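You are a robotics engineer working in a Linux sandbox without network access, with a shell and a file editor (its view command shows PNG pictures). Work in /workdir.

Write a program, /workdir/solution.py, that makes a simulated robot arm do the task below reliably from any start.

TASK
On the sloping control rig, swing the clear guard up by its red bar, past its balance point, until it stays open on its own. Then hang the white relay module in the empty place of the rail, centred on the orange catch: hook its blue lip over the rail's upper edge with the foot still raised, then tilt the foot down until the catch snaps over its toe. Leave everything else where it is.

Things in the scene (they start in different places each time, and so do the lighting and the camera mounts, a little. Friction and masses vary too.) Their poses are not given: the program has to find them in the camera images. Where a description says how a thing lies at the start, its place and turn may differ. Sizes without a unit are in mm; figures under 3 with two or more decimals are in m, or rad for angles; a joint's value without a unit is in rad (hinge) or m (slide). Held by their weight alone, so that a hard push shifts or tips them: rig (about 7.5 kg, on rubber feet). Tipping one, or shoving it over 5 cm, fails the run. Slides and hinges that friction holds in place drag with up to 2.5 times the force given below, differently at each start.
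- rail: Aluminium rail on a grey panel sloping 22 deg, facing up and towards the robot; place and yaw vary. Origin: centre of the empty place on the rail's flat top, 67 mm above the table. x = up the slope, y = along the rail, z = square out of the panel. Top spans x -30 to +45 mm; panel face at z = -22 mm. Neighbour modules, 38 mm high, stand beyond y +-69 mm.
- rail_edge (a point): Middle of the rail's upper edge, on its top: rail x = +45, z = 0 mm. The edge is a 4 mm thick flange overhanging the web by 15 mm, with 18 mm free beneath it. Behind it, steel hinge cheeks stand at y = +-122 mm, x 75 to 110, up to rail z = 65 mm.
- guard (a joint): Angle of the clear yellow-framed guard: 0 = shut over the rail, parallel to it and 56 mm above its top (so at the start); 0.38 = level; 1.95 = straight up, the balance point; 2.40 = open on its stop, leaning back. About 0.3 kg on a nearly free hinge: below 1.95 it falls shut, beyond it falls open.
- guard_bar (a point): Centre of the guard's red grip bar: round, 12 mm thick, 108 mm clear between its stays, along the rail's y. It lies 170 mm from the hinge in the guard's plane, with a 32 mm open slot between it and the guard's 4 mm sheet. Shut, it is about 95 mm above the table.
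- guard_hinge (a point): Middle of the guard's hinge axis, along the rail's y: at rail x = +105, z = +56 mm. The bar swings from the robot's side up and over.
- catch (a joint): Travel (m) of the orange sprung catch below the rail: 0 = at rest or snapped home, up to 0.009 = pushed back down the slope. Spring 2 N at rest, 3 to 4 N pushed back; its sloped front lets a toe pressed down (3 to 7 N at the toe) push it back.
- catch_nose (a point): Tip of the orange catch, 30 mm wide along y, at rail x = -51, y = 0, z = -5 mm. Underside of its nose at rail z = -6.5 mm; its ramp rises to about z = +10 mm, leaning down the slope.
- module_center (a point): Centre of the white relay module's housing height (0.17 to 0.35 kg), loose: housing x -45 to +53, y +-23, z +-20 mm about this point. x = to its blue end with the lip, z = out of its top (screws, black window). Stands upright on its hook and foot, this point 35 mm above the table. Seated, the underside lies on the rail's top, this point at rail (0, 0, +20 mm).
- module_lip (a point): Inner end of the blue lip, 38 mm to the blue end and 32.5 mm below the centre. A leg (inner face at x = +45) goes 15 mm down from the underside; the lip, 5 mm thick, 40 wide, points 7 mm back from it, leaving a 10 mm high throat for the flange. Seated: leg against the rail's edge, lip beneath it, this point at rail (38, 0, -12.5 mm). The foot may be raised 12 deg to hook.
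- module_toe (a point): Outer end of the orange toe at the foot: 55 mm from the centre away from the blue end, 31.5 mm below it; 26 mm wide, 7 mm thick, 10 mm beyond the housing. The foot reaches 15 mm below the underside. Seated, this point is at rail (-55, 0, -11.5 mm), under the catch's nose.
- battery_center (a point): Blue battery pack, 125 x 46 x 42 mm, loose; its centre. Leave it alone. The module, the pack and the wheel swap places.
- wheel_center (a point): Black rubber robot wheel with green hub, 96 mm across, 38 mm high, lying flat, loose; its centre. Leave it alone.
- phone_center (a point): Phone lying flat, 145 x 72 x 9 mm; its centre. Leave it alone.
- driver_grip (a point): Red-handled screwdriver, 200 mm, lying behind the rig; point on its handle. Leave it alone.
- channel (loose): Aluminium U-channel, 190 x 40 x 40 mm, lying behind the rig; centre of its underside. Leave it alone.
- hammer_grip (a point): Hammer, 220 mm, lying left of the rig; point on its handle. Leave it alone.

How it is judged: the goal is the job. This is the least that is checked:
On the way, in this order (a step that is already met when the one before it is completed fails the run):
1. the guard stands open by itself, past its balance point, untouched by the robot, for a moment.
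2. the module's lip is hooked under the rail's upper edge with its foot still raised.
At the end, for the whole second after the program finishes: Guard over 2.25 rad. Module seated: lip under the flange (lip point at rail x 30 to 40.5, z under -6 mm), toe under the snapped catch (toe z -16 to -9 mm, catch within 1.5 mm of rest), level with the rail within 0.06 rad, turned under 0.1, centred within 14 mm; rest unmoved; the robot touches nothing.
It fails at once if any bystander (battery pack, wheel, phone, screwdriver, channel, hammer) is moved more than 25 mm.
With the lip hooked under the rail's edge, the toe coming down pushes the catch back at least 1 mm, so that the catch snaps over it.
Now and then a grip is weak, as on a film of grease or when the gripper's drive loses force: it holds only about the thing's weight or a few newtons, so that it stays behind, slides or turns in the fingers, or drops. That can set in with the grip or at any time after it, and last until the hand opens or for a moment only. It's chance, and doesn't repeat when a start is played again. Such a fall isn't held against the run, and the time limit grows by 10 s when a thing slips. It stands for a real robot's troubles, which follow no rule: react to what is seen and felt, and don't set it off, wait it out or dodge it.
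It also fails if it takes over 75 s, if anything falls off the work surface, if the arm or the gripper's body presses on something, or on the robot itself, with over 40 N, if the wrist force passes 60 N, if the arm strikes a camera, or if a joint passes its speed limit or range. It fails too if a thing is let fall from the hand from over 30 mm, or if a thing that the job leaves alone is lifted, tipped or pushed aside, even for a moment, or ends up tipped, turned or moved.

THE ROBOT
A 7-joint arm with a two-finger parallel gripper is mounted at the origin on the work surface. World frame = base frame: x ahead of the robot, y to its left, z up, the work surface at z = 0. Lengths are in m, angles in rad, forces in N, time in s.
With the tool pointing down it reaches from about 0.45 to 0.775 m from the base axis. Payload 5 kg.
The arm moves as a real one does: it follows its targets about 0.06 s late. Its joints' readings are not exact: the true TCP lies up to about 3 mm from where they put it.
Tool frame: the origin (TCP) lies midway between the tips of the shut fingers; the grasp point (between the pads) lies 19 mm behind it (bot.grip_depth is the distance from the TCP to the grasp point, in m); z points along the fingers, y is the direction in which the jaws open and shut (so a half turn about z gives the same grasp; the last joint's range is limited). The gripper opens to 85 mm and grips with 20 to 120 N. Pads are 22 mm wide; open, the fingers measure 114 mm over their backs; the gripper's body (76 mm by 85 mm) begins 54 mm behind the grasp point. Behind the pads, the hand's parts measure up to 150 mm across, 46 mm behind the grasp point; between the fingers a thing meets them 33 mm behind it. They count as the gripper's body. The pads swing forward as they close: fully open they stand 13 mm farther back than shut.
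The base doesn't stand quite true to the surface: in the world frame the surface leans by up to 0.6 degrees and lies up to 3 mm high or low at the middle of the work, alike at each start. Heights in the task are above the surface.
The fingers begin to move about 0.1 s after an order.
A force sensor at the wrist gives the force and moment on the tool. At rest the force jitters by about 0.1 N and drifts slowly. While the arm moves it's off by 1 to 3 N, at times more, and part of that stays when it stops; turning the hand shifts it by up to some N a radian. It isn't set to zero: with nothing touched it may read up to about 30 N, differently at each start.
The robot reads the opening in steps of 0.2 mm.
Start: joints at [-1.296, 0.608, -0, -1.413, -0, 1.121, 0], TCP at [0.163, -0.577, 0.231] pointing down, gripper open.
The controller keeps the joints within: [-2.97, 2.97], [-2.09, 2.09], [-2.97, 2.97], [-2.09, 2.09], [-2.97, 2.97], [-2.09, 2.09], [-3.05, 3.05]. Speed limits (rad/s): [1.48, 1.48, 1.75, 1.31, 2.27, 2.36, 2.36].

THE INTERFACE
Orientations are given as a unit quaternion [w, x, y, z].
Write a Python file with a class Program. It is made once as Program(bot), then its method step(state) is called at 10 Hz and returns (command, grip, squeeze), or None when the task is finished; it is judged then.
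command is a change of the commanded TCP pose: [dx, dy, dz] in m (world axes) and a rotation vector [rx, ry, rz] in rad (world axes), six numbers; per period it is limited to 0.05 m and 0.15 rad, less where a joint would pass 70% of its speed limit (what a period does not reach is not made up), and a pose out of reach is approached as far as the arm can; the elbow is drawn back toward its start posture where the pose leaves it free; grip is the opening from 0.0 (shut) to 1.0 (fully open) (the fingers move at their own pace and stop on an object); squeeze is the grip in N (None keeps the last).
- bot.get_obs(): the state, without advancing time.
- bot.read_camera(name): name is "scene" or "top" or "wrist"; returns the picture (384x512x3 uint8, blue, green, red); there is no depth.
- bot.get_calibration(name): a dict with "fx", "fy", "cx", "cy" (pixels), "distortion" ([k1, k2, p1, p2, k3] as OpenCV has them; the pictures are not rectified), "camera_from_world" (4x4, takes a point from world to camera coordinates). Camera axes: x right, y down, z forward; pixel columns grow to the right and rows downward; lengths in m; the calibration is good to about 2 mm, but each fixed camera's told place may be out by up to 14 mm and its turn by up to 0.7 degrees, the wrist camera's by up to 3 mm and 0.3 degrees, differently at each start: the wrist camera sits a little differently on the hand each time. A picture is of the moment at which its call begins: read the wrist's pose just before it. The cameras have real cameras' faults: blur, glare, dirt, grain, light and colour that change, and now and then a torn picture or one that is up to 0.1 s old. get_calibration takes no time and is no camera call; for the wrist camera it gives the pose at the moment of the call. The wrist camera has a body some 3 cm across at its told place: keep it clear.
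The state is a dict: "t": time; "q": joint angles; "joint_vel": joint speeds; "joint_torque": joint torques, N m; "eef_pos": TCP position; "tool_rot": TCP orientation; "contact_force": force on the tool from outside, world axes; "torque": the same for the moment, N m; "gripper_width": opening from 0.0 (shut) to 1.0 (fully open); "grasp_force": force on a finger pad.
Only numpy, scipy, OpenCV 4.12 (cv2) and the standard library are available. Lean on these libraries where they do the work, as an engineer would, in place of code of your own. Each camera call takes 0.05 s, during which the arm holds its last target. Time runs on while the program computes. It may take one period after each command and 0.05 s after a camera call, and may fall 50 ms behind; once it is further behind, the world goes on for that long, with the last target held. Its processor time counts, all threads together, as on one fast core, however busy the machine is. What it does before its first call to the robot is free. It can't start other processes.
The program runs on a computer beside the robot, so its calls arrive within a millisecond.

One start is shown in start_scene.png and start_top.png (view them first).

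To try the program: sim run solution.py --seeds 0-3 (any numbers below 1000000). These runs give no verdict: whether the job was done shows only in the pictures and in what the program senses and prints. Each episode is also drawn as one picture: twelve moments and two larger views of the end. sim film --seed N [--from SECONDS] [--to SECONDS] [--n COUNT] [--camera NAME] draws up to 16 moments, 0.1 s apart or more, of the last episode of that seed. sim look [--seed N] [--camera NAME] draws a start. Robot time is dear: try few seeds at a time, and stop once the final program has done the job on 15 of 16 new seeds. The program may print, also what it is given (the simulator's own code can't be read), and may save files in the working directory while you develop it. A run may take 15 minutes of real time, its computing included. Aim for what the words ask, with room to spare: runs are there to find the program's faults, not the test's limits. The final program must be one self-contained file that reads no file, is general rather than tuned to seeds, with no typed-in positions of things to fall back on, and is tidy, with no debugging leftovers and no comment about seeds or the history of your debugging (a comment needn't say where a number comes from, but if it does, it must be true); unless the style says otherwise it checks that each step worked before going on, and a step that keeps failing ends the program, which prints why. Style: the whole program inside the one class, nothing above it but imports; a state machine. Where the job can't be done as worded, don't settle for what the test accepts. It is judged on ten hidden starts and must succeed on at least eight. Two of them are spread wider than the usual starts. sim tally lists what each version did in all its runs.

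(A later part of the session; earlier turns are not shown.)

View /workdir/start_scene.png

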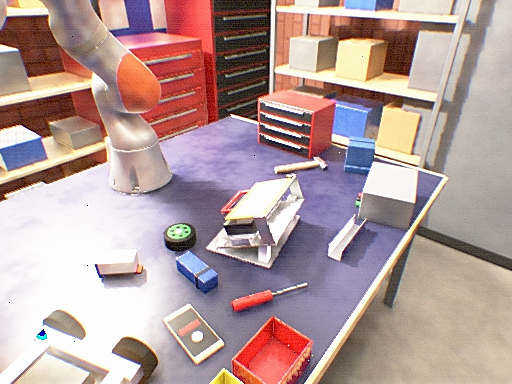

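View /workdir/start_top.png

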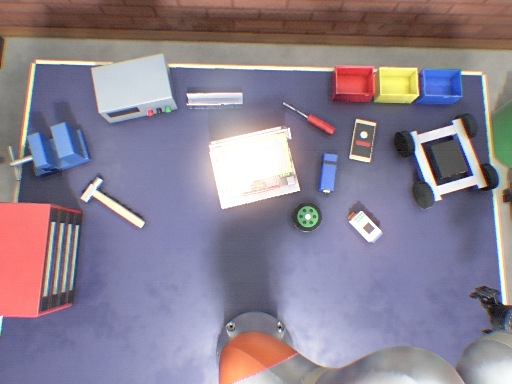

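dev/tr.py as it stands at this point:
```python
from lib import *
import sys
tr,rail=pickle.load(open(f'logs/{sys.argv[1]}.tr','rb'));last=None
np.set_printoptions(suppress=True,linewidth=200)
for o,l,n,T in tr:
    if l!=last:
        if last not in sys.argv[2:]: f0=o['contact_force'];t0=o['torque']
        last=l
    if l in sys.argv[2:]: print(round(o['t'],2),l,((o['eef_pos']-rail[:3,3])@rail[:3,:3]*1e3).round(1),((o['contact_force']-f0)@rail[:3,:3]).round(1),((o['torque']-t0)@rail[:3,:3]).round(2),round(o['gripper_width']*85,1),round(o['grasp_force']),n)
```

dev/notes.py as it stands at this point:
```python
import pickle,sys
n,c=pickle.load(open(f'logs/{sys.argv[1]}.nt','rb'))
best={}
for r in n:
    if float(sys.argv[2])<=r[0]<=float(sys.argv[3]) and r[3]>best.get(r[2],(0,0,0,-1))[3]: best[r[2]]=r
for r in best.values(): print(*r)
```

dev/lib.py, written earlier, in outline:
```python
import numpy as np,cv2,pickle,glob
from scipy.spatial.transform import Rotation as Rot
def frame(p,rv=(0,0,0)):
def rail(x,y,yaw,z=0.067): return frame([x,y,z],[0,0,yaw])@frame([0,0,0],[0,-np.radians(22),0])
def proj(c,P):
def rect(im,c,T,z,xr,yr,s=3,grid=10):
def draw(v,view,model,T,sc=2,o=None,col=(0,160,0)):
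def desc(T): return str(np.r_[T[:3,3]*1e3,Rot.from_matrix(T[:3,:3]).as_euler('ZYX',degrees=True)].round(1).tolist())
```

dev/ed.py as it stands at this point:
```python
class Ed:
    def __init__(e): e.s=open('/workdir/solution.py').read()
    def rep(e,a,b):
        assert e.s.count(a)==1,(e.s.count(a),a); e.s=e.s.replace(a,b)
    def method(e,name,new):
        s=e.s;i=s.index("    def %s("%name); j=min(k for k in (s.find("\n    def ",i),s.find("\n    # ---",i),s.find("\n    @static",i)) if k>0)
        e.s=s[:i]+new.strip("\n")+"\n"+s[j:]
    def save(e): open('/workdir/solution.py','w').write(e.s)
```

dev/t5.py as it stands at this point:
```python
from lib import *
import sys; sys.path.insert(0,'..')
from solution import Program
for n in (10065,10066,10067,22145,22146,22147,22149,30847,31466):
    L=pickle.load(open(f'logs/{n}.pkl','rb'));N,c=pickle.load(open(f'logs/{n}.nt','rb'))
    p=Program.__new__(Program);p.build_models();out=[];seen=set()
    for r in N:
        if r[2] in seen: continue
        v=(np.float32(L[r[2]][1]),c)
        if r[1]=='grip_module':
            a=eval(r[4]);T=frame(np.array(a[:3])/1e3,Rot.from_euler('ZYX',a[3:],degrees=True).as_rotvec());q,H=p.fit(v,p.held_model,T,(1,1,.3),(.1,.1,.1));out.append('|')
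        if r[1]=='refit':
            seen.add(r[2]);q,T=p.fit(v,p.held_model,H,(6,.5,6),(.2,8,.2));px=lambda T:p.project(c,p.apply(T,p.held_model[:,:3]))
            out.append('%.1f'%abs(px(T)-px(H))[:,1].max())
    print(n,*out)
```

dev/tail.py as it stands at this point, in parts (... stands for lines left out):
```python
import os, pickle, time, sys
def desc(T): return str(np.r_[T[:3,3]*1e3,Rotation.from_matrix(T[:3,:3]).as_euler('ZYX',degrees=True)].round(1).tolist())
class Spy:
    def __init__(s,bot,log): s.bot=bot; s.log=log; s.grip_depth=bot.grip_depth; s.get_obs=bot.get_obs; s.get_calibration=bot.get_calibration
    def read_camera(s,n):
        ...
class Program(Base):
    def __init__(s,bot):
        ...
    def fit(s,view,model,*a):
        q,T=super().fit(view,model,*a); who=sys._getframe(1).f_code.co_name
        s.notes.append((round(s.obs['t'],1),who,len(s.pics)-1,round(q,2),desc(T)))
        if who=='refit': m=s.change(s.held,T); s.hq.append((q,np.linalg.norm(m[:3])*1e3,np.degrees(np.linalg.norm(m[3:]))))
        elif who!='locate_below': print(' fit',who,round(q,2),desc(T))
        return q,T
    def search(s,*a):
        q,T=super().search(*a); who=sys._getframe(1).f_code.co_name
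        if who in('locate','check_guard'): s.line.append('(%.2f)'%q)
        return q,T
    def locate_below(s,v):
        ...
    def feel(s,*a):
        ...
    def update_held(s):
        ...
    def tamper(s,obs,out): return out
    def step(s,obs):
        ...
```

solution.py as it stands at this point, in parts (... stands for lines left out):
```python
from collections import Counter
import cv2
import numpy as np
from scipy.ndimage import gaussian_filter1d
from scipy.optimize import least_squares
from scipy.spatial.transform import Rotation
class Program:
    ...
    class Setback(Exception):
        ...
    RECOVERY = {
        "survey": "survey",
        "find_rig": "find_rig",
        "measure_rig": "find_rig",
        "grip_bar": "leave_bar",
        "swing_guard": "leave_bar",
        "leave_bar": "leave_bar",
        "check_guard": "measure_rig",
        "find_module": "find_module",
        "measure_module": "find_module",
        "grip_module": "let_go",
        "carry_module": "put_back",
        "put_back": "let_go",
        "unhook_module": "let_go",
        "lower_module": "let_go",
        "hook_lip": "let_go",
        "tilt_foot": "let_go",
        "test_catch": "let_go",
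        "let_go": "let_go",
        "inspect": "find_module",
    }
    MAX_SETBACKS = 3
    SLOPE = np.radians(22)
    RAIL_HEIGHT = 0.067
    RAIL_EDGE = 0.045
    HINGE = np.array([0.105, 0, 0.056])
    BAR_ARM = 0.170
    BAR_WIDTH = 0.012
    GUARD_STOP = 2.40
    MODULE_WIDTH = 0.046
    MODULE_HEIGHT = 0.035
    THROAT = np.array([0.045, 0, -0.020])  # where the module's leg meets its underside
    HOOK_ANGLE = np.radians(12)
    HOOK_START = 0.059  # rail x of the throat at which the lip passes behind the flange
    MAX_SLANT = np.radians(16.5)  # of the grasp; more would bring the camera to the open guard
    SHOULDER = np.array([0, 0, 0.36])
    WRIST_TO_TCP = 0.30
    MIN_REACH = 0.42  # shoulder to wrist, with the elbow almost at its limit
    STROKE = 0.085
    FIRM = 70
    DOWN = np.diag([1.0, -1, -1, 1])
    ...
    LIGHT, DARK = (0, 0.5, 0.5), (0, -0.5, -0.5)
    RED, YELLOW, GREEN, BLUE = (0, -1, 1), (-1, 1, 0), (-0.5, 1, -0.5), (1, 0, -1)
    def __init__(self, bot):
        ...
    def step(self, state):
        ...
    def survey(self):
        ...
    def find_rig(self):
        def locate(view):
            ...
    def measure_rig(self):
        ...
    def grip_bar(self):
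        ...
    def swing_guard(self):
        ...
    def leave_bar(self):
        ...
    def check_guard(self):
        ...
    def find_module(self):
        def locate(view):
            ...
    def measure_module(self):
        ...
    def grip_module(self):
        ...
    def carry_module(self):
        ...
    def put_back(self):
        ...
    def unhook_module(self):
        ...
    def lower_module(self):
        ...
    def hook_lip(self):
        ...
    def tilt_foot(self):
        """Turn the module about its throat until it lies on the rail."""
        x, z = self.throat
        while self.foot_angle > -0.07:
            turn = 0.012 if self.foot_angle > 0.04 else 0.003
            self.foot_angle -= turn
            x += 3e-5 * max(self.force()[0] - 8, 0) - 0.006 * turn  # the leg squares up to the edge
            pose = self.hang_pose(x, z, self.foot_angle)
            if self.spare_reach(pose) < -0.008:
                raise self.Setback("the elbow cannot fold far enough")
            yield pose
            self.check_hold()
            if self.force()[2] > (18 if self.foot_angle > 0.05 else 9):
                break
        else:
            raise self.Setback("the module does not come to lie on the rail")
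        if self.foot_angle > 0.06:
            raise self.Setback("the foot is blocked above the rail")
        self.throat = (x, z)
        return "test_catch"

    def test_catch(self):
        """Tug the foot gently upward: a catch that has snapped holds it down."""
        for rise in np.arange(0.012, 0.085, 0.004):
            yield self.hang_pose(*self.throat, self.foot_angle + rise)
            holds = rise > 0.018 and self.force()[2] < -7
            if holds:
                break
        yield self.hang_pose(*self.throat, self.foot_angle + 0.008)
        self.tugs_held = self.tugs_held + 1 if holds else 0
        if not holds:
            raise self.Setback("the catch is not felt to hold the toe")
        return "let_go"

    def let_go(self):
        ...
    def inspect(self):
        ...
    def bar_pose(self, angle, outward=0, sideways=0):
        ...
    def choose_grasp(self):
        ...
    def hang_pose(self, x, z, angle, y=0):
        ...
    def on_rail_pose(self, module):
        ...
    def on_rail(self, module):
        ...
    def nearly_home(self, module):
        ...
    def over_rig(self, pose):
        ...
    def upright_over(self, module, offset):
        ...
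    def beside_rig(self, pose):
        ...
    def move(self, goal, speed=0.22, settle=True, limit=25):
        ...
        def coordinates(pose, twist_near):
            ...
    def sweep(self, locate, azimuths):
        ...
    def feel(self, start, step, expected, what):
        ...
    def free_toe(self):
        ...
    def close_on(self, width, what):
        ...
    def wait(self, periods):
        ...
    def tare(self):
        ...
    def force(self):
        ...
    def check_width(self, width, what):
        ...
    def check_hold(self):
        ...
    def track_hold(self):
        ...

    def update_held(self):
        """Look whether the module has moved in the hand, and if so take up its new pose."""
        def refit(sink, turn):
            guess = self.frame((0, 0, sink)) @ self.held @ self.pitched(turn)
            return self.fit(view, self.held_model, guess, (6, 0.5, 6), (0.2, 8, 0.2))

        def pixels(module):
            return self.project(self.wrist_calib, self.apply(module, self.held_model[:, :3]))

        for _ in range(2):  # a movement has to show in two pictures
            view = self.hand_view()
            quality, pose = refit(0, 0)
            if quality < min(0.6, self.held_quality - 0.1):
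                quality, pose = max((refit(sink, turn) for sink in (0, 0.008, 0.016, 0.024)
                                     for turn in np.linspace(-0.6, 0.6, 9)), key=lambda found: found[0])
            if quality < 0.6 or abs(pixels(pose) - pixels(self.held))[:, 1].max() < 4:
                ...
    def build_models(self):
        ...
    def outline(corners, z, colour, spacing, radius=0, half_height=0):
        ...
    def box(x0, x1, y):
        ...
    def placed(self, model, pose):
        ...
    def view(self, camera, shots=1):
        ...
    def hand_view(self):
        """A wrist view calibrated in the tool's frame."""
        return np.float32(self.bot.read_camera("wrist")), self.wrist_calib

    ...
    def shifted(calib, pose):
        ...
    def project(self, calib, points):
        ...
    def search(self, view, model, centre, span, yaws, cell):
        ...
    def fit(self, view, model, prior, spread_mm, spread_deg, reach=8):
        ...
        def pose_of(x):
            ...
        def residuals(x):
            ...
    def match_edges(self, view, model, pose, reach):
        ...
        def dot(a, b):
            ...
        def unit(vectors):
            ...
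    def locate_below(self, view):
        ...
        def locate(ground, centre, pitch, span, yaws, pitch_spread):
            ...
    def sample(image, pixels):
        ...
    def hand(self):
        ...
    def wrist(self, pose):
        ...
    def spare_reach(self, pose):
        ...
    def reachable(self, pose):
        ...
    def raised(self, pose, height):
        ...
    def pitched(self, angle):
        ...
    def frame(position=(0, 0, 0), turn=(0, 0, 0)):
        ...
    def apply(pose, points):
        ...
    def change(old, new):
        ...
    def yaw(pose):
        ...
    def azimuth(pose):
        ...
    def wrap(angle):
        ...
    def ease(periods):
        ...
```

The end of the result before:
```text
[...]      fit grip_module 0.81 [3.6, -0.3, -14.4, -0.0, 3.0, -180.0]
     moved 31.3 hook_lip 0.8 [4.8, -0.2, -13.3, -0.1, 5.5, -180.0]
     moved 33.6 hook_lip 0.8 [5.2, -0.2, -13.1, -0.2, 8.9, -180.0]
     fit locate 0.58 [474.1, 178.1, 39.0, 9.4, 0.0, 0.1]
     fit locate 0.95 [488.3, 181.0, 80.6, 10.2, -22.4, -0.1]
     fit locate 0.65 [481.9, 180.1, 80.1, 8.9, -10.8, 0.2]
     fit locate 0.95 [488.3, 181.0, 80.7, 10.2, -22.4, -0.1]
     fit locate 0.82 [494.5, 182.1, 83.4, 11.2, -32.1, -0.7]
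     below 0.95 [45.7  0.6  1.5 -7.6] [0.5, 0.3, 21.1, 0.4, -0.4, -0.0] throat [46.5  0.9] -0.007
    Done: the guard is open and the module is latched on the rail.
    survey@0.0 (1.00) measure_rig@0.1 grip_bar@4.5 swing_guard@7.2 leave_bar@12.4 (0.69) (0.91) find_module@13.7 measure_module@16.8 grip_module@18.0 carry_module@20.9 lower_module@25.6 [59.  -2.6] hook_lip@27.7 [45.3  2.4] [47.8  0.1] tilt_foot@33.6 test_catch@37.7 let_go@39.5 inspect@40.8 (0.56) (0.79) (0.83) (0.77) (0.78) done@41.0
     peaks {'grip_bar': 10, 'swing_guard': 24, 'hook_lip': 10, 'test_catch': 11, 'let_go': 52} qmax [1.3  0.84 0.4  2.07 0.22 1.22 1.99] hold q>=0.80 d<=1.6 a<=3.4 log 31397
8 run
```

```bash
cd /workdir/dev; python3 tr.py 31397 hook_lip tilt_foot test_catch let_go | sed -n '28,110p'; python3 notes.py 15249 24 33 | grep refit; python3 - <<'E'
from lib import *
A=pickle.load(open('logs/15249.pkl','rb'))
sheet([cv2.resize(A[i][1][120:384,200:464],None,fx=2,fy=2,interpolation=cv2.INTER_CUBIC) for i in (13,19,23,24,29,33)],3)
E
```

View /workdir/dev/a.png

```text
30.84 hook_lip [-1.5 -0.3 17.5] [  1.9   0.2 -14.1] [ 0.11 -1.04 -0.03] 44.9 75 0
30.94 hook_lip [-2.1 -0.2 17.6] [  1.5   0.3 -13.7] [ 0.12 -1.04 -0.02] 44.9 74 0
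31.09 hook_lip [-2.7 -0.2 17.7] [  2.    0.6 -13.7] [ 0.17 -1.05 -0.01] 44.9 73 0
31.19 hook_lip [-3.3 -0.2 17.8] [  1.6   0.6 -13.5] [ 0.19 -1.03 -0.02] 44.9 73 0
31.29 hook_lip [-3.9 -0.3 17.9] [  1.5   0.4 -13.4] [ 0.16 -1.02 -0.02] 44.9 72 0
31.49 hook_lip [-4.1 -0.2 18.3] [  0.2   0.6 -13. ] [ 0.21 -0.73 -0.03] 44.9 72 0
31.59 hook_lip [-3.5 -0.2 19.1] [ -0.8  -0.1 -12.9] [ 0.15 -0.45 -0.02] 44.9 72 0
31.69 hook_lip [-2.7 -0.2 19.8] [ -0.9   0.2 -13.1] [ 0.14 -0.5  -0.03] 44.9 72 0
31.79 hook_lip [-2.5 -0.2 20. ] [ -1.    0.2 -13. ] [ 0.14 -0.5  -0.01] 44.9 72 0
31.89 hook_lip [-2.6 -0.2 20. ] [ -1.1   0.2 -12.9] [ 0.15 -0.5  -0.02] 44.9 72 0
31.99 hook_lip [-2.6 -0.2 19.9] [ -1.    0.  -12.9] [ 0.15 -0.49 -0.02] 44.9 72 0
32.09 hook_lip [-2.6 -0.2 19.6] [ -1.   -0.1 -13. ] [ 0.14 -0.49 -0.02] 44.9 72 0
32.19 hook_lip [-2.6 -0.2 19.3] [ -1.3  -0.1 -13. ] [ 0.14 -0.5  -0.03] 44.9 72 0
32.34 hook_lip [-2.6 -0.2 19. ] [ -1.2  -0.1 -12.7] [ 0.14 -0.51 -0.03] 44.9 72 0
32.44 hook_lip [-2.6 -0.2 18.7] [ -1.3  -0.1 -12.9] [ 0.15 -0.49 -0.02] 44.9 72 0
32.54 hook_lip [-2.6 -0.2 18.4] [ -1.4   0.2 -12.7] [ 0.14 -0.5  -0.01] 44.9 72 0
32.69 hook_lip [-2.6 -0.2 18.1] [ -1.3  -0.1 -12.7] [ 0.14 -0.49 -0.03] 44.9 72 0
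32.79 hook_lip [-2.6 -0.2 17.8] [ -1.    0.1 -10.4] [ 0.12 -0.48 -0.02] 44.9 72 0
32.89 hook_lip [-2.6 -0.2 17.5] [ -1.   -0.  -10.4] [ 0.11 -0.47 -0.01] 44.9 72 0
33.04 hook_lip [-2.6 -0.2 17.2] [ -1.2  -0.1 -10.2] [ 0.12 -0.46 -0.01] 44.9 72 0
33.14 hook_lip [-2.6 -0.2 16.9] [ -1.1   0.1 -10.2] [ 0.13 -0.45 -0.02] 44.9 72 0
33.24 hook_lip [-2.6 -0.2 16.6] [ -1.1  -0.2 -10.4] [ 0.13 -0.45 -0.01] 44.9 71 0
33.39 hook_lip [-2.6 -0.2 16.3] [ -1.2   0.2 -10.6] [ 0.11 -0.44 -0.  ] 44.9 71 0
33.49 hook_lip [-2.6 -0.2 16. ] [ -1.    0.4 -10.1] [ 0.12 -0.44 -0.02] 44.9 71 0
33.59 tilt_foot [-2.6 -0.2 15.7] [-1.   0.2 -9.9] [ 0.14 -0.44 -0.02] 44.9 71 0.197
33.79 tilt_foot [-2.7 -0.2 17.3] [ -2.1   0.6 -13. ] [ 0.14 -0.52 -0.02] 44.9 72 0.185
33.94 tilt_foot [-1.9 -0.2 18.4] [ -0.7  -0.  -12.6] [ 0.16 -0.56 -0.02] 44.9 72 0.173
34.09 tilt_foot [-2.4 -0.2 17.9] [ -1.1   0.1 -12.7] [ 0.14 -0.56 -0.03] 44.9 72 0.161
34.24 tilt_foot [-2.7 -0.2 17.3] [ -0.5   0.2 -12.7] [ 0.16 -0.52 -0.03] 44.9 72 0.149
34.39 tilt_foot [-2.9 -0.2 16.7] [ -0.7   0.  -12.6] [ 0.16 -0.52 -0.03] 44.9 72 0.137
34.54 tilt_foot [-3.2 -0.2 16.1] [ -1.   -0.1 -12.9] [ 0.13 -0.5  -0.04] 44.9 72 0.125
34.69 tilt_foot [-3.5 -0.2 15.5] [ -0.7  -0.  -12.5] [ 0.14 -0.5  -0.02] 44.9 72 0.113
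34.84 tilt_foot [-3.5 -0.1 14.9] [  1.4   0.4 -10.7] [ 0.15 -0.72 -0.02] 44.9 72 0.101
34.99 tilt_foot [-3.7 -0.1 14.3] [  1.    0.2 -10.7] [ 0.14 -0.72 -0.01] 44.9 72 0.089
35.14 tilt_foot [-3.9 -0.1 13.7] [  1.1   0.1 -10.3] [ 0.15 -0.72 -0.02] 44.9 72 0.077
35.29 tilt_foot [-4.1 -0.1 13. ] [  1.5   0.2 -12.5] [ 0.14 -0.86 -0.02] 44.9 72 0.065
35.44 tilt_foot [-4.3 -0.1 12.4] [  1.7  -0.2 -13. ] [ 0.13 -0.84 -0.03] 44.9 72 0.053
35.59 tilt_foot [-4.5 -0.1 11.8] [  1.1   0.2 -12.2] [ 0.15 -0.81 -0.03] 44.9 72 0.041
35.74 tilt_foot [-4.7 -0.1 11.2] [  1.7   0.3 -12.5] [ 0.14 -0.77 -0.04] 44.9 72 0.029
35.89 tilt_foot [-4.9 -0.2 10.6] [  1.    0.  -12.5] [ 0.13 -0.75 -0.03] 44.9 72 0.026
36.04 tilt_foot [-5.1 -0.1 10.2] [  1.3   0.2 -12.2] [ 0.14 -0.72 -0.01] 44.9 72 0.023
36.19 tilt_foot [-5.4 -0.2 10. ] [ -1.1   0.  -12.8] [ 0.13 -0.27 -0.05] 44.9 72 0.02
36.34 tilt_foot [-5.4 -0.2  9.9] [ -1.2   0.2 -12.6] [ 0.13 -0.28 -0.03] 44.9 72 0.017
36.49 tilt_foot [-5.5 -0.2  9.7] [ -1.3   0.  -12.9] [ 0.13 -0.25 -0.03] 44.9 72 0.014
36.64 tilt_foot [-5.6 -0.2  9.6] [ -1.2   0.3 -12.9] [ 0.14 -0.25 -0.04] 44.9 72 0.011
36.79 tilt_foot [-5.6 -0.2  9.4] [ -1.2   0.2 -13. ] [ 0.13 -0.23 -0.03] 44.9 72 0.008
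36.94 tilt_foot [-5.6 -0.2  9.3] [ -0.9  -0.2 -13.2] [ 0.14 -0.22 -0.03] 44.9 72 0.005
37.09 tilt_foot [-5.7 -0.2  9.1] [ -1.    0.3 -12.9] [ 0.12 -0.22 -0.04] 44.9 72 0.002
37.24 tilt_foot [-5.7 -0.2  8.9] [ -0.9  -0.1 -13. ] [ 0.12 -0.21 -0.03] 44.9 72 -0.001
37.39 tilt_foot [-5.8 -0.2  8.8] [-0.9 -0.2 -8.6] [ 0.04 -0.13 -0.01] 44.9 72 -0.004
37.54 tilt_foot [-5.7 -0.1  8.7] [ 0.3  0.3 -4.7] [ 0.01 -0.16 -0.01] 44.9 73 -0.007
37.69 test_catch [-5.6 -0.1  8.6] [ 1.   0.1 -3.1] [-0.01 -0.25 -0.03] 44.9 73 -0.007
37.84 test_catch [-5.8 -0.1  8.8] [ -1.2   0.3 -11.1] [ 0.13 -0.31 -0.04] 44.9 72 -0.007
37.94 test_catch [-5.7 -0.1  9.2] [ -1.3   0.4 -11.7] [ 0.16 -0.23 -0.04] 44.9 72 -0.007
38.04 test_catch [-5.7 -0.1  9.4] [ -0.6   0.  -12.4] [ 0.13 -0.32 -0.01] 44.9 72 -0.007
38.14 test_catch [-5.7 -0.2  9.5] [ -1.1  -0.1 -14.1] [ 0.1  -0.33 -0.03] 44.9 72 -0.007
38.24 test_catch [-5.7 -0.2  9.8] [ -1.4  -0.1 -14.9] [ 0.11 -0.31 -0.04] 44.9 72 -0.007
38.34 test_catch [-5.7 -0.2  9.9] [ -1.5  -0.1 -15. ] [ 0.13 -0.29 -0.03] 44.9 72 -0.007
38.44 test_catch [-5.6 -0.2 10.2] [ -1.6  -0.3 -14.9] [ 0.13 -0.32 -0.03] 44.9 72 -0.007
38.54 test_catch [-5.5 -0.2 10.4] [ -0.   -0.5 -13.5] [ 0.14 -0.5  -0.02] 44.9 72 -0.007
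38.64 test_catch [-5.4 -0.1 10.6] [ -0.2  -0.1 -14. ] [ 0.13 -0.56 -0.03] 44.9 72 -0.007
38.74 test_catch [-5.4 -0.2 10.8] [ -0.8  -0.  -14.1] [ 0.16 -0.48 -0.02] 44.9 72 -0.007
38.84 test_catch [-5.4 -0.2 11. ] [ -0.8  -0.1 -14. ] [ 0.12 -0.47 -0.04] 44.9 72 -0.007
38.94 test_catch [-5.4 -0.2 11.2] [ -1.1   0.3 -14. ] [ 0.13 -0.47 -0.03] 44.9 72 -0.007
39.04 test_catch [-5.3 -0.2 11.4] [ -1.1   0.3 -14.2] [ 0.12 -0.49 -0.04] 44.9 72 -0.007
39.14 test_catch [-5.3 -0.2 11.6] [ -1.    0.  -14.1] [ 0.13 -0.48 -0.04] 44.9 72 -0.007
39.24 test_catch [-5.2 -0.2 11.8] [ -0.6  -0.1 -15.7] [ 0.14 -0.78 -0.03] 44.9 72 -0.007
39.34 test_catch [-5.  -0.2 12. ] [  0.2   0.3 -18.5] [ 0.13 -1.16 -0.02] 44.9 72 -0.007
39.44 test_catch [-4.9 -0.2 12.2] [  0.6   0.  -20.4] [ 0.13 -1.47 -0.01] 44.7 73 -0.007
39.54 let_go [-4.8 -0.3 10.1] [  0.1  -0.3 -11.3] [ 0.12 -0.32 -0.02] 44.7 74 -0.007
39.64 let_go [-5.3 -0.1  9.5] [ 5.7 -2.4 41.7] [-0.65  1.15  0.06] 44.9 81 -0.007
39.74 let_go [-5.6 -0.1  9. ] [  0.3  -0.4 -10.4] [ 0.12 -0.41 -0.05] 57.9 0 -0.007
39.84 let_go [-5.6 -0.2  8.9] [  0.1  -0.3 -10.1] [ 0.12 -0.4  -0.04] 60.0 0 -0.007
39.94 let_go [-5.6 -0.2  8.9] [  0.1  -0.6 -10. ] [ 0.12 -0.4  -0.02] 60.0 0 -0.007
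40.04 let_go [-5.1 -0.2 10.4] [  0.4  -0.6 -10.1] [ 0.13 -0.39 -0.03] 60.0 0 -0.007
40.14 let_go [-3.  -0.2 15.8] [ 0.7  0.2 -9.6] [ 0.14 -0.41 -0.04] 60.0 0 -0.007
40.24 let_go [ 0.9 -0.1 25.3] [ -0.5   1.  -10.7] [ 0.15 -0.41 -0.05] 60.0 0 -0.007
40.34 let_go [ 5.9 -0.1 37.6] [ -0.4   0.  -10.7] [ 0.15 -0.41 -0.04] 60.0 0 -0.007
40.44 let_go [11.4 -0.1 51.1] [-0.5  0.8 -9.3] [ 0.14 -0.4  -0.04] 60.0 0 -0.007
40.54 let_go [17.  -0.  64.6] [ -0.6   0.6 -10. ] [ 0.13 -0.4  -0.04] 60.0 0 -0.007
40.64 let_go [21.9 -0.  76.7] [  0.1   0.2 -10.3] [ 0.14 -0.39 -0.03] 60.0 0 -0.007
40.74 let_go [25.6 -0.  86. ] [ 0.3 -0.6 -9. ] [ 0.13 -0.41 -0.03] 60.0 0 -0.007
24.2 refit 18 0.71 [-1.4, 1.3, -16.0, -0.1, 0.2, -180.0]
25.1 refit 19 0.66 [-1.3, 1.3, -16.4, -0.1, 0.4, 180.0]
26.4 refit 20 0.63 [0.6, 1.1, -17.8, -0.1, 2.7, -180.0]
26.4 refit 21 0.76 [-0.2, 1.2, -18.2, -0.1, -1.3, 180.0]
27.2 refit 22 0.63 [0.5, 1.1, -17.7, -0.1, 2.6, 180.0]
27.2 refit 23 0.63 [0.6, 1.1, -17.8, -0.1, 2.7, -180.0]
27.8 refit 24 0.63 [0.9, 1.1, -17.9, -0.1, 3.4, 180.0]
28.5 refit 25 0.59 [-1.2, 1.3, -16.4, -0.1, 0.4, 180.0]
28.9 refit 26 0.59 [-1.3, 1.3, -16.4, -0.1, 0.4, 180.0]
29.2 refit 27 0.61 [-1.3, 1.3, -16.3, -0.1, 0.4, 180.0]
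29.2 refit 28 0.61 [-1.3, 1.3, -16.3, -0.1, 0.4, 180.0]
29.9 refit 29 0.63 [-1.3, 1.3, -16.3, -0.2, 0.4, 180.0]
30.2 refit 30 0.63 [-1.3, 1.3, -16.3, -0.2, 0.4, 180.0]
30.6 refit 31 0.63 [-1.3, 1.3, -16.3, -0.2, 0.3, 180.0]
30.9 refit 32 0.63 [-1.3, 1.3, -16.3, -0.2, 0.3, 180.0]
31.1 refit 33 0.56 [-1.2, 1.3, -16.4, -0.2, 0.5, 180.0]
31.9 refit 34 0.63 [-1.3, 1.3, -16.4, -0.2, 0.4, 180.0]
32.2 refit 35 0.61 [-1.3, 1.3, -16.3, -0.2, 0.3, 180.0]
32.5 refit 36 0.61 [-1.3, 1.3, -16.4, -0.2, 0.4, 180.0]
32.9 refit 37 0.64 [-1.3, 1.3, -16.4, -0.2, 0.4, 180.0]
33.0 refit 38 0.61 [-1.3, 1.3, -16.2, -0.2, 0.4, 180.0]
```

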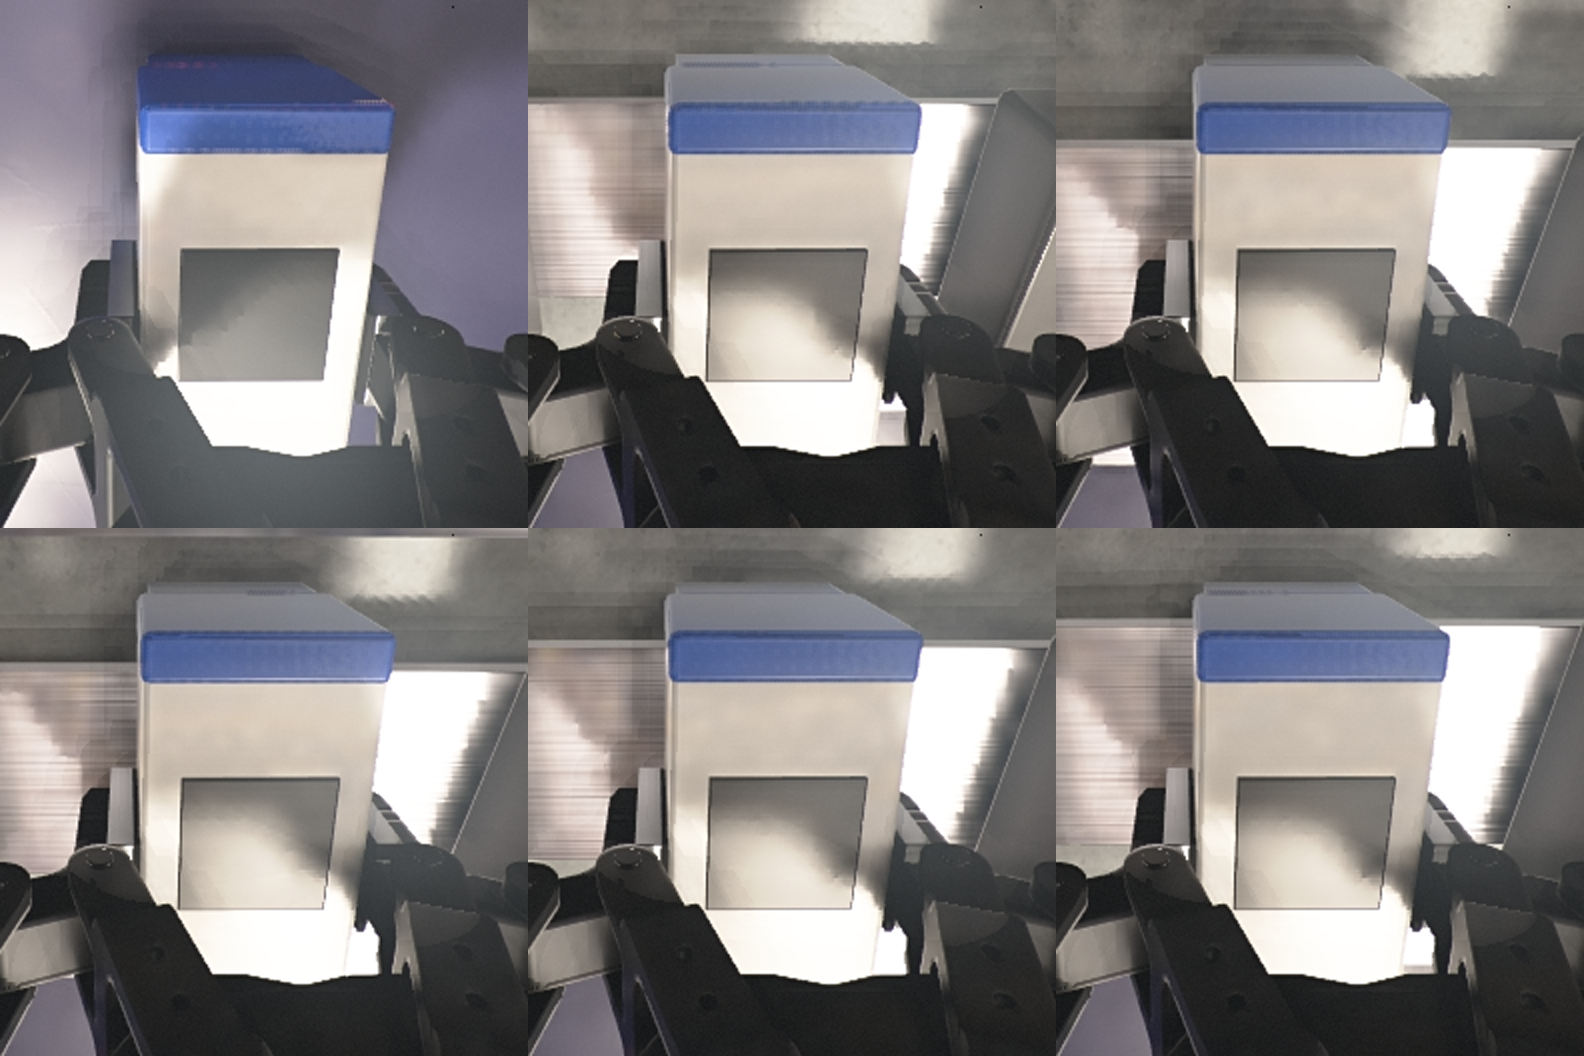

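```bash
cd /workdir/dev; python3 - <<'E'
from ed import Ed
e=Ed()
e.rep("        yield self.hang_pose(*self.throat, self.foot_angle + 0.008)\n","        yield self.hang_pose(*self.throat, self.foot_angle + rise - 0.012)\n")
e.rep("turn = 0.012 if self.foot_angle > 0.04 else 0.003","turn, enough = (0.012, 16) if self.foot_angle > 0.08 else (0.004, 9)")
e.rep("if self.force()[2] > (18 if self.foot_angle > 0.05 else 9):","if self.force()[2] > enough:")
e.rep("if self.foot_angle > 0.06:","if self.foot_angle > 0.07:")
e.rep('''        def pixels(module):
            return self.project(self.wrist_calib, self.apply(module, self.held_model[:, :3]))
''','''        def top_rows(module):
            top = self.held_model[self.held_model[:, 2] > 0, :3]
            return self.project(self.wrist_calib, self.apply(module, top))[:, 1]
''')
e.rep("abs(pixels(pose) - pixels(self.held))[:, 1].max() < 4:","abs(top_rows(pose) - top_rows(self.held)).max() < 3.5:")
e.rep('''        return np.float32(self.bot.read_camera("wrist")), self.wrist_calib
''','''        image = np.float32(self.bot.read_camera("wrist"))
        self.obs = self.bot.get_obs()
        return image, self.wrist_calib
''')
e.save()
s=open('t5.py').read().replace("(10065,10066,10067,22145,22146,22147,22149,30847,31466)","(22145,22147,30847,15249,15247,31397)").replace("p.held_model[:,:3]","p.held_model[p.held_model[:,2]>0,:3]")
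open('t5.py','w').write(s)
s=open('tail.py').read().replace("elif who!='locate_below'","elif who!='locate'").replace("if who in('locate','check_guard')","if who in('locate','check_guard') and s.state!='inspect'")
open('tail.py','w').write(s)
E
python3 t5.py; sed -n 1,480p ../solution.py
```

```text
22145 | 0.2 0.2 0.2 0.8 1.2 1.4 1.5 1.5 1.0 1.3 1.4 1.7 | 0.6 0.6 0.6 0.2
22147 | 0.4 0.4 0.4 0.8 1.2 1.6 2.1 1.9 2.4 | 0.4 0.3 0.5
30847 | 0.3 0.4 0.4 0.3 0.4 0.6 0.7 0.6 0.7 0.7 0.7 0.7 0.7 0.7 1.6 5.0 | 0.5 1.3 1.5 1.8 2.4
15249 | 0.4 0.4 0.4 0.6 0.8 0.9 1.4 0.9 1.4 1.4 1.8 0.9 0.9 0.9 0.9 0.9 0.9 0.9 0.9 0.9 0.9 0.9 0.9 0.9 0.9 0.9 0.8 0.8 0.8 0.8 0.8 0.8 0.8 0.6 0.6 0.7 0.7 0.7 0.7 0.7 0.7 0.7 0.7 0.9 0.7 0.7 0.7 0.7 0.7 0.7 0.7 0.7 0.7 0.6 0.6
15247 | 0.1 0.2 0.2 0.5 0.5 0.5 0.5 0.5 0.5 0.5 0.5 0.5 0.5 0.5 0.5 0.5 0.6 1.7 4.4 4.7 5.0 5.0 4.7 3.2 3.2 3.3 3.3 3.3 3.3 3.3 3.3 3.3 3.7 3.8 5.0 4.5 7.3 7.2 5.6 5.6 5.7 | 0.5 0.4 0.2 0.3
31397 | 0.2 0.2 0.2 0.2 0.1 0.3 0.2 0.3 0.3 0.6 1.1 1.1 1.1 1.1 1.1 1.1 1.1 0.9 2.5 2.6 2.8 2.8 2.7 2.4 4.5 5.0 4.9 4.8 4.8 4.9 4.8 4.8 5.0 4.8 5.0 4.8 4.9 5.0 4.9 4.9 4.9 4.9 5.3 5.3 5.3 5.3 5.3 5.3 5.3 5.3 5.1 4.9 4.5
from collections import Counter

import cv2
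import numpy as np
from scipy.ndimage import gaussian_filter1d
from scipy.optimize import least_squares
from scipy.spatial.transform import Rotation


class Program:
    """Opens the rig's guard, then hooks the relay module on the rail and snaps it home.

    A state machine: each state is a generator method that yields one TCP target per period and
    returns the name of the next state. A state whose check fails raises Setback, which leads to
    its entry in RECOVERY. Poses are 4x4 matrices, in metres.
    """

    class Setback(Exception):
        """A step did not have the effect it should have had."""

    RECOVERY = {
        "survey": "survey",
        "find_rig": "find_rig",
        "measure_rig": "find_rig",
        "grip_bar": "leave_bar",
        "swing_guard": "leave_bar",
        "leave_bar": "leave_bar",
        "check_guard": "measure_rig",
        "find_module": "find_module",
        "measure_module": "find_module",
        "grip_module": "let_go",
        "carry_module": "put_back",
        "put_back": "let_go",
        "unhook_module": "let_go",
        "lower_module": "let_go",
        "hook_lip": "let_go",
        "tilt_foot": "let_go",
        "test_catch": "let_go",
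        "let_go": "let_go",
        "inspect": "find_module",
    }
    MAX_SETBACKS = 3

    SLOPE = np.radians(22)
    RAIL_HEIGHT = 0.067
    RAIL_EDGE = 0.045
    HINGE = np.array([0.105, 0, 0.056])
    BAR_ARM = 0.170
    BAR_WIDTH = 0.012
    GUARD_STOP = 2.40
    MODULE_WIDTH = 0.046
    MODULE_HEIGHT = 0.035
    THROAT = np.array([0.045, 0, -0.020])  # where the module's leg meets its underside
    HOOK_ANGLE = np.radians(12)
    HOOK_START = 0.059  # rail x of the throat at which the lip passes behind the flange
    MAX_SLANT = np.radians(16.5)  # of the grasp; more would bring the camera to the open guard

    SHOULDER = np.array([0, 0, 0.36])
    WRIST_TO_TCP = 0.30
    MIN_REACH = 0.42  # shoulder to wrist, with the elbow almost at its limit
    STROKE = 0.085
    FIRM = 70
    DOWN = np.diag([1.0, -1, -1, 1])

    # Weights on blue, green and red that are high on the inner side of a model edge.
    LIGHT, DARK = (0, 0.5, 0.5), (0, -0.5, -0.5)
    RED, YELLOW, GREEN, BLUE = (0, -1, 1), (-1, 1, 0), (-0.5, 1, -0.5), (1, 0, -1)

    def __init__(self, bot):
        cv2.setNumThreads(1)
        self.build_models()
        self.bot = bot
        self.obs = bot.get_obs()
        self.target = self.hand()
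        self.wrist_calib = self.shifted(bot.get_calibration("wrist"), self.target)
        self.opening, self.squeeze = self.STROKE, 20
        self.zero_force = self.obs["contact_force"]
        self.overview = None  # top picture that still shows the module where it is
        self.rig = None  # level frame at the rail's origin
        self.rail = None
        self.module = None
        self.slant = 0
        self.held = None  # the module's pose in the hand
        self.gripped = None  # the same, just after gripping
        self.held_quality = 1
        self.trail = []  # the module's poses on its way from the table
        self.throat = None  # rail x and z of the hooked module's throat
        self.foot_angle = 0
        self.tugs_held = 0  # times in a row that the catch was felt to hold the toe
        self.setbacks = Counter()
        self.state = "survey"
        self.task = self.survey()

    def step(self, state):
        self.obs = state
        while True:
            try:
                goal = next(self.task)
                break
            except StopIteration as end:
                self.state = end.value
            except self.Setback as reason:
                print(f"{state['t']:.1f} s, {self.state}: {reason}")
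                self.setbacks[self.state] += 1
                if self.setbacks[self.state] >= self.MAX_SETBACKS:
                    print(f"Giving up: {self.state} keeps failing ({reason}).")
                    return None
                self.state = self.RECOVERY[self.state]
            if self.state == "done":
                print("Done: the guard is open and the module is latched on the rail.")
                return None
            self.task = getattr(self, self.state)()
        command = self.change(self.target, goal)
        self.target = goal
        return command, self.opening / self.STROKE, self.squeeze

    # ---------------------------------------------------------------- states: the guard

    def survey(self):
        """Take the overview, and correct the wrist camera's place by where it sees the pads."""
        yield self.target
        self.overview = self.view("top", 3)
        view = (self.view("wrist", 3)[0], self.wrist_calib)
        quality, shift = self.fit(view, self.pad_model, np.eye(4), (3, 3, 0), (0, 0, 0), 10)
        if quality > 0.5 and np.linalg.norm(shift[:3, 3]) < 0.005:
            self.wrist_calib = self.shifted(self.wrist_calib, shift)
        return "find_rig"

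    def find_rig(self):
        def locate(view):
            return self.search(view, self.rig_model, (0.58, 0, self.RAIL_HEIGHT), (0.2, 0.45),
                               np.radians(np.arange(-60, 61, 4)), 0.005)

        score, self.rig = locate(self.overview)
        if score < 0.55 or self.setbacks["measure_rig"]:
            score, self.rig = yield from self.sweep(locate, (-0.4, 0, 0.2, 0.5))
        if score < 0.35:
            raise self.Setback("no camera shows the rig with its guard shut")
        return "measure_rig"

    def measure_rig(self):
        """Fit the shut guard from close by, changing the viewpoint if glare hides it."""
        self.opening = self.STROKE
        for spot in ((-0.04, 0.02, 0.18), (0.04, 0.02, 0.2), (-0.11, 0.0, 0.2), (0, -0.05, 0.25)):
            yield from self.move(self.rig @ self.frame(spot, (0, 0, -np.pi / 2)) @ self.DOWN)
            view = self.view("wrist", 3)
            _, rig = self.search(view, self.rig_model, self.rig[:3, 3], (0.06, 0.06),
                                 self.yaw(self.rig) + np.radians(np.arange(-10, 11, 2)), 0.003)
            quality, rail = self.fit(view, self.guard_model, rig @ self.pitched(-self.SLOPE),
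                                     (10, 10, 5), (0.1, 0.1, 3))
            if quality > 0.6:
                self.rail, self.rig = rail, rail @ self.pitched(self.SLOPE)
                return "grip_bar"
        raise self.Setback("the wrist camera does not show the shut guard")

    def grip_bar(self):
        self.opening, self.squeeze = 0.028, 20
        yield from self.move(self.bar_pose(0) @ self.frame((0, 0, -0.035)))
        yield from self.move(self.bar_pose(0), speed=0.05, limit=10)
        self.zero_force = self.obs["contact_force"]
        yield from self.close_on(self.BAR_WIDTH, "bar")
        return "swing_guard"

    def swing_guard(self):
        """Lead the bar round the hinge, giving way to forces that do not turn the guard."""
        outward = sideways = 0
        for share in np.r_[np.zeros(3), self.ease(48), 1]:
            angle = share * (self.GUARD_STOP - 0.05)
            spoke = np.array([-np.cos(angle), 0, np.sin(angle)])
            across_jaws = (self.rail[:3, :3] @ spoke) @ self.target[:3, 1]
            give = 1.5e-5 + 7e-5 * across_jaws ** 2  # m/N; the hand is stiffest along the fingers
            force = self.force()
            outward += np.clip(give * force @ spoke, -0.001, 0.001)
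            sideways += np.clip(4e-5 * force[1], -0.001, 0.001)
            yield self.bar_pose(angle, outward, sideways)
            self.check_width(self.BAR_WIDTH, "bar")
            if np.linalg.norm(self.force()) > 40:
                raise self.Setback("the guard resists")
        return "leave_bar"

    def leave_bar(self):
        self.opening = 0.03
        yield from self.wait(4)
        yield from self.move(self.target @ self.frame((0, 0, -0.06)), speed=0.12)
        return "check_guard"

    def check_guard(self):
        swing = self.frame(self.HINGE, (0, self.GUARD_STOP, 0)) @ self.frame(-self.HINGE)
        model = self.placed(self.guard_model, self.pitched(-self.SLOPE) @ swing)
        for camera, span, enough in (("wrist", 0.01, 0.3), ("scene", 0.04, 0.45)):
            score, _ = self.search(self.view(camera), model, self.rig[:3, 3], (span, span),
                                   [self.yaw(self.rig)], 0.003)
            if score > enough:
                return "find_module"
            yield self.target
        raise self.Setback("the guard is not seen standing open")

    # ---------------------------------------------------------------- states: fetching the module

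    def find_module(self):
        def locate(view):
            return self.search(view, self.module_model, (0.5, 0, self.MODULE_HEIGHT), (0.3, 0.65),
                               np.radians(np.arange(0, 360, 7.5)), 0.0035)

        self.opening = self.STROKE
        score, self.module = locate(self.overview or self.view("top", 3))
        self.overview = None
        if score < 0.58 or self.setbacks["measure_module"]:
            score, self.module = yield from self.sweep(locate, (-0.3, -0.6, -0.9, 0.1, 0.5))
        if score < 0.55:
            raise self.Setback("no camera shows the module standing upright")
        above = self.beside_rig(self.upright_over(self.module, (-0.03, 0, 0)))
        above[2, 3] = max(0.25, self.target[2, 3] - 0.04)
        yield from self.move(self.raised(self.target, 0.25), settle=False)
        yield from self.move(above, settle=False)
        return "measure_module"

    def measure_module(self):
        """Fit the module from close by, changing the viewpoint if glare hides it."""
        for spot in ((-0.03, 0, 0.1), (-0.03, 0.09, 0.12), (-0.03, -0.09, 0.12), (-0.1, 0, 0.14)):
            yield from self.move(self.beside_rig(self.upright_over(self.module, spot)))
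            view = self.view("wrist", 3)
            _, guess = self.search(view, self.module_model, self.module[:3, 3], (0.06, 0.06),
                                   np.radians(np.arange(0, 360, 5)), 0.002)
            quality, module = self.fit(view, self.module_model, guess, (10, 10, 4), (0.2, 0.2, 5))
            if quality > 0.65:
                self.module = module
                return "grip_module"
        raise self.Setback("the wrist camera does not show the module")

    def grip_module(self):
        """Grip the module's sides, with the wrist camera over its blue end."""
        self.slant, grasp = self.choose_grasp()
        if self.spare_reach(self.module @ grasp) < -0.002:
            raise self.Setback("the module is too near the base to be gripped")
        self.opening, self.squeeze = 0.057, 20
        yield from self.move(self.module @ self.frame((0, 0, 0.045)) @ grasp)
        yield from self.move(self.module @ grasp, speed=0.05, limit=10)
        yield from self.close_on(self.MODULE_WIDTH, "module")
        for squeeze in np.linspace(35, self.FIRM, 4):
            self.squeeze = squeeze
            yield self.target @ self.frame((0, 0, -0.0002))  # the pads creep forward as they squeeze
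        if self.obs["grasp_force"] < 0.4 * self.FIRM:
            raise self.Setback("the grip does not build up its force")
        _, self.held = self.fit(self.hand_view(), self.held_model, np.linalg.inv(grasp),
                                (1, 1, 0.3), (0.1, 0.1, 0.1))
        self.gripped, self.held_quality = self.held, 1
        return "unhook_module" if self.on_rail(self.module) else "carry_module"

    def carry_module(self):
        """Lift, turn the module beside the rig, and bring it in above the neighbours."""
        start = self.target
        side = np.sign(self.apply(np.linalg.inv(self.rig), start[:3, 3])[1])
        over_rail = self.hang_pose(0.035, 0.08, self.HOOK_ANGLE)
        lifted = self.frame((0, 0, 0.07)) @ start
        self.trail = [self.module]
        for pose, speed in ((self.frame((0, 0, 0.012)) @ start, 0.04), (lifted, 0.15),
                            (self.beside_rig(lifted), 0.15),
                            (self.frame(0.21 * side * self.rig[:3, 1]) @ over_rail, 0.2)):
            yield from self.move(pose, speed, settle=False)
            self.trail.append(pose @ self.gripped)
            self.check_hold()
        yield from self.move(over_rail, 0.2, settle=False)
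        self.trail.append(over_rail @ self.gripped)
        self.track_hold()
        yield from self.move(self.hang_pose(self.HOOK_START, 0.025, self.HOOK_ANGLE), 0.12)
        self.track_hold()
        return "lower_module"

    def put_back(self):
        """Stand a badly held module back where it came from, to grip it anew."""
        if self.held is None:
            return "let_go"
        grasp = np.linalg.inv(self.gripped)
        for module in self.trail[:1:-1]:
            yield from self.move(self.frame((0, 0, 0.02)) @ module @ grasp, speed=0.2, settle=False)
        self.update_held()
        turned = self.change(np.eye(4), grasp @ self.held)[4]
        pose = self.trail[0] @ self.pitched(np.clip(-turned, -0.3, 0.3)) @ grasp
        feet = self.apply(pose @ self.held, [(-0.055, 0, -0.035), (0.053, 0, -0.035)])
        pose[2, 3] += self.trail[0][2, 3] - self.MODULE_HEIGHT - feet[:, 2].min() + 0.003
        yield from self.move(pose, speed=0.07)
        self.zero_force, self.squeeze = self.obs["contact_force"], 20
        for _ in range(10 + int(np.ptp(feet[:, 2]) / 0.001)):
            yield self.frame((0, 0, -0.0005)) @ self.target
            if np.linalg.norm(self.force()) > 10:
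                break
        return "let_go"

    # ---------------------------------------------------------------- states: hanging the module

    def unhook_module(self):
        """Free a module that was gripped anew on the rail, unless it only needs pressing home."""
        x, y, z, angle = self.on_rail_pose(self.target @ self.held)
        if abs(x - self.RAIL_EDGE) < 0.005 and abs(y) < 0.008 and z < 0.008:
            self.throat, self.foot_angle = (x, z), angle
            yield from self.move(self.hang_pose(x, z, angle), 0.02, settle=False)
            yield from self.tare()
            return "tilt_foot"
        if angle < -0.1:
            yield from self.free_toe()
        elif z < 0.008 and x < self.HOOK_START and self.slant < self.MAX_SLANT:
            for place in ((x + 0.002, z + 0.001), (self.HOOK_START, z + 0.002)):
                yield from self.move(self.hang_pose(*place, self.HOOK_ANGLE, y), 0.02, settle=False)
        yield from self.move(self.frame((0, 0, 0.03)) @ self.target, 0.04, settle=False)
        return "lower_module" if self.slant < self.MAX_SLANT else "put_back"

    def lower_module(self):
        """Lower the lip behind the rail's edge until the module touches the rail's top."""
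        start = (self.HOOK_START, 0.003)
        yield from self.move(self.hang_pose(self.HOOK_START, 0.025, self.HOOK_ANGLE), 0.1, settle=False)
        yield from self.move(self.hang_pose(*start, self.HOOK_ANGLE), 0.04, settle=False, limit=10)
        self.throat = yield from self.feel(start, (0, -0.0006), (self.HOOK_START, -0.002), "rail's top")
        return "hook_lip"

    def hook_lip(self):
        """Draw the module down the slope until its leg meets the edge, then rest it on the edge."""
        x, z = self.throat
        x, z = yield from self.feel((x, z + 0.002), (-0.0006, 0.0001), (self.RAIL_EDGE, z), "rail's edge")
        if x > self.RAIL_EDGE + 0.006:
            raise self.Setback("the lip did not pass under the flange")
        x, z = yield from self.feel((x + 0.0007, z), (0, -0.0003), (x, z - 0.002), "rail's top")
        self.throat, self.foot_angle = (x, z + 0.0008), self.HOOK_ANGLE
        return "tilt_foot"

    def tilt_foot(self):
        """Turn the module about its throat until it lies on the rail."""
        x, z = self.throat
        while self.foot_angle > -0.07:
            turn, enough = (0.012, 16) if self.foot_angle > 0.08 else (0.004, 9)
            self.foot_angle -= turn
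            x += 3e-5 * max(self.force()[0] - 8, 0) - 0.006 * turn  # the leg squares up to the edge
            pose = self.hang_pose(x, z, self.foot_angle)
            if self.spare_reach(pose) < -0.008:
                raise self.Setback("the elbow cannot fold far enough")
            yield pose
            self.check_hold()
            if self.force()[2] > enough:
                break
        else:
            raise self.Setback("the module does not come to lie on the rail")
        if self.foot_angle > 0.07:
            raise self.Setback("the foot is blocked above the rail")
        self.throat = (x, z)
        return "test_catch"

    def test_catch(self):
        """Tug the foot gently upward: a catch that has snapped holds it down."""
        for rise in np.arange(0.012, 0.085, 0.004):
            yield self.hang_pose(*self.throat, self.foot_angle + rise)
            holds = rise > 0.018 and self.force()[2] < -7
            if holds:
                break
        yield self.hang_pose(*self.throat, self.foot_angle + rise - 0.012)
        self.tugs_held = self.tugs_held + 1 if holds else 0
        if not holds:
            raise self.Setback("the catch is not felt to hold the toe")
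        return "let_go"

    def let_go(self):
        self.held, self.opening, self.squeeze = None, 0.06, 20
        yield from self.wait(4)
        yield from self.move(self.frame((0, 0, 0.09)) @ self.target, 0.12, settle=False)
        return "inspect"

    def inspect(self):
        """See where the released module is: seated, loose on the rail, or on the table."""
        self.opening, self.module = self.STROKE, None
        base = self.target
        for shift in ((0, 0, 0), (0, 0.05, -0.02), (0, -0.05, -0.02), (-0.06, 0, -0.04)):
            pose = base @ self.frame(shift)
            yield from self.move(pose if self.over_rig(base) else self.beside_rig(pose))
            quality, module = self.locate_below(self.view("wrist", 3))
            if quality < 0.6:
                continue
            self.module = module
            if not self.tugs_held:
                break
            if np.allclose(self.on_rail_pose(module), (self.throat[0], 0, self.throat[1], 0),
                           atol=np.array([0.004, 0.01, 0.006, 0.05])):
                return "done"
        if self.tugs_held > (0 if self.module is None else 1):
            print("The catch was felt to hold the toe, but the camera cannot confirm the seat.")
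            return "done"
        if self.module is None:
            raise self.Setback("the module is not seen below the hand")
        return "grip_module" if self.on_rail(self.module) else "measure_module"

    # ---------------------------------------------------------------- poses of the task

    def bar_pose(self, angle, outward=0, sideways=0):
        """TCP pose on the bar, which turns between the pads. The hand leans back if the elbow allows."""
        lean = 0.2 + 0.075 * angle
        for _ in range(4):
            pose = (self.rail @ self.frame(self.HINGE, (0, angle, 0))
                    @ self.frame((-self.BAR_ARM - outward, sideways, 0), (0, self.SLOPE - angle - lean, 0))
                    @ self.frame((0, 0, -0.018), (0, 0, -np.pi / 2)) @ self.DOWN)
            lean += min(self.spare_reach(pose) - 0.004, 0) / self.WRIST_TO_TCP
        return pose

    def choose_grasp(self):
        """(slant, TCP pose in the module's frame), slanted if the elbow could not fold far enough."""
        poses, least, most = [self.rail @ self.frame((0, 0, 0.02))], 0, self.MAX_SLANT
        if self.on_rail(self.module):
            poses.append(self.module)
            least, most = np.clip(-self.on_rail_pose(self.module)[3], 0, 0.5), 0.6
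        for slant in np.arange(least, most, np.radians(1)):
            place = np.array([-0.085, 0, 0.02]) * min(slant, self.MAX_SLANT) + (0, 0, 0.002)
            grasp = self.frame(place, (0, slant, 0)) @ self.frame((0, 0, -self.bot.grip_depth)) @ self.DOWN
            if all(self.spare_reach(pose @ grasp) > 0.003 for pose in poses):
                break
        return slant, grasp

    def hang_pose(self, x, z, angle, y=0):
        """TCP pose that puts the held module's throat at rail (x, y, z), foot raised by angle."""
        module = self.rail @ self.frame((x, y, z), (0, angle, 0)) @ self.frame(-self.THROAT)
        return module @ np.linalg.inv(self.held)

    def on_rail_pose(self, module):
        """Rail x, y, z of a module's throat, and the angle by which its foot is raised."""
        local = np.linalg.inv(self.rail) @ module
        return (*self.apply(local, self.THROAT), -np.arcsin(local[2, 0]))

    def on_rail(self, module):
        return np.all(abs(self.apply(np.linalg.inv(self.rail), module[:3, 3])) < 0.08)

    def nearly_home(self, module):
        return np.all(abs(np.subtract(self.on_rail_pose(module), (self.RAIL_EDGE, 0, 0, 0)))
                      < (0.005, 0.008, 0.008, 0.07))

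    def over_rig(self, pose):
        return abs(self.apply(np.linalg.inv(self.rig), pose[:3, 3])[1]) < 0.15

    def upright_over(self, module, offset):
        """Downward TCP pose at an offset from the module, with the wrist turned as for gripping it."""
        spot = self.frame(self.apply(module, offset))
        return spot @ self.frame(turn=(0, 0, self.yaw(module) + self.azimuth(spot) - self.azimuth(module))) @ self.DOWN

    def beside_rig(self, pose):
        """The pose, moved sideways if need be, so that the hand can turn without meeting the rig."""
        x, y, _ = self.apply(np.linalg.inv(self.rig), pose[:3, 3])
        room = np.interp(x, (-0.15, -0.12, -0.02), (0, 0.19, 0.24))
        return self.frame(np.sign(y) * max(room - abs(y), 0) * self.rig[:3, 1]) @ pose

    # ---------------------------------------------------------------- moving and feeling

    def move(self, goal, speed=0.22, settle=True, limit=25):
        """Go straight to a pose, turning the way that the last joint's range allows."""
        def coordinates(pose, twist_near):
            roll, pitch, yaw = Rotation.from_matrix((pose @ self.DOWN)[:3, :3]).as_euler("XYZ")
            near = self.azimuth(pose) + twist_near
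            return np.r_[pose[:3, 3], roll, pitch, near + self.wrap(yaw - near)]

        goal = self.reachable(goal)
        start = coordinates(self.target, -self.obs["q"][6])
        way = coordinates(goal, -0.04 * self.obs["q"][6]) - start
        duration = max(np.linalg.norm(way[:3]) / speed, np.linalg.norm(way[3:] * (3, 3, 1)) / 0.95)
        resting = self.obs["contact_force"]
        for share in self.ease(int(10 * duration) + 2) if duration > 1e-3 else ():
            here = start + share * way
            turn = Rotation.from_euler("XYZ", here[3:]).as_rotvec()
            previous = self.target
            yield self.reachable(self.frame(here[:3], turn) @ self.DOWN)
            if np.linalg.norm(self.obs["contact_force"] - resting) > limit:
                yield previous
                raise self.Setback("the hand met something on its way")
            if self.held is not None:
                self.check_width(self.MODULE_WIDTH, "module")
        for _ in range(3 if settle else 0):
            yield from self.wait(2)
            if np.all(abs(self.change(self.hand(), goal)) < np.repeat((0.0003, 0.002), 3)):
                break
            self.target = self.hand()  # the controller drops what a period could not reach
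            yield goal

    def sweep(self, locate, azimuths):
        """Look over the table with the wrist camera; gives the best (score, pose) found."""
        best = (0, None)
        yield from self.move(self.raised(self.target, 0.34), settle=False)
        for azimuth in azimuths:
```

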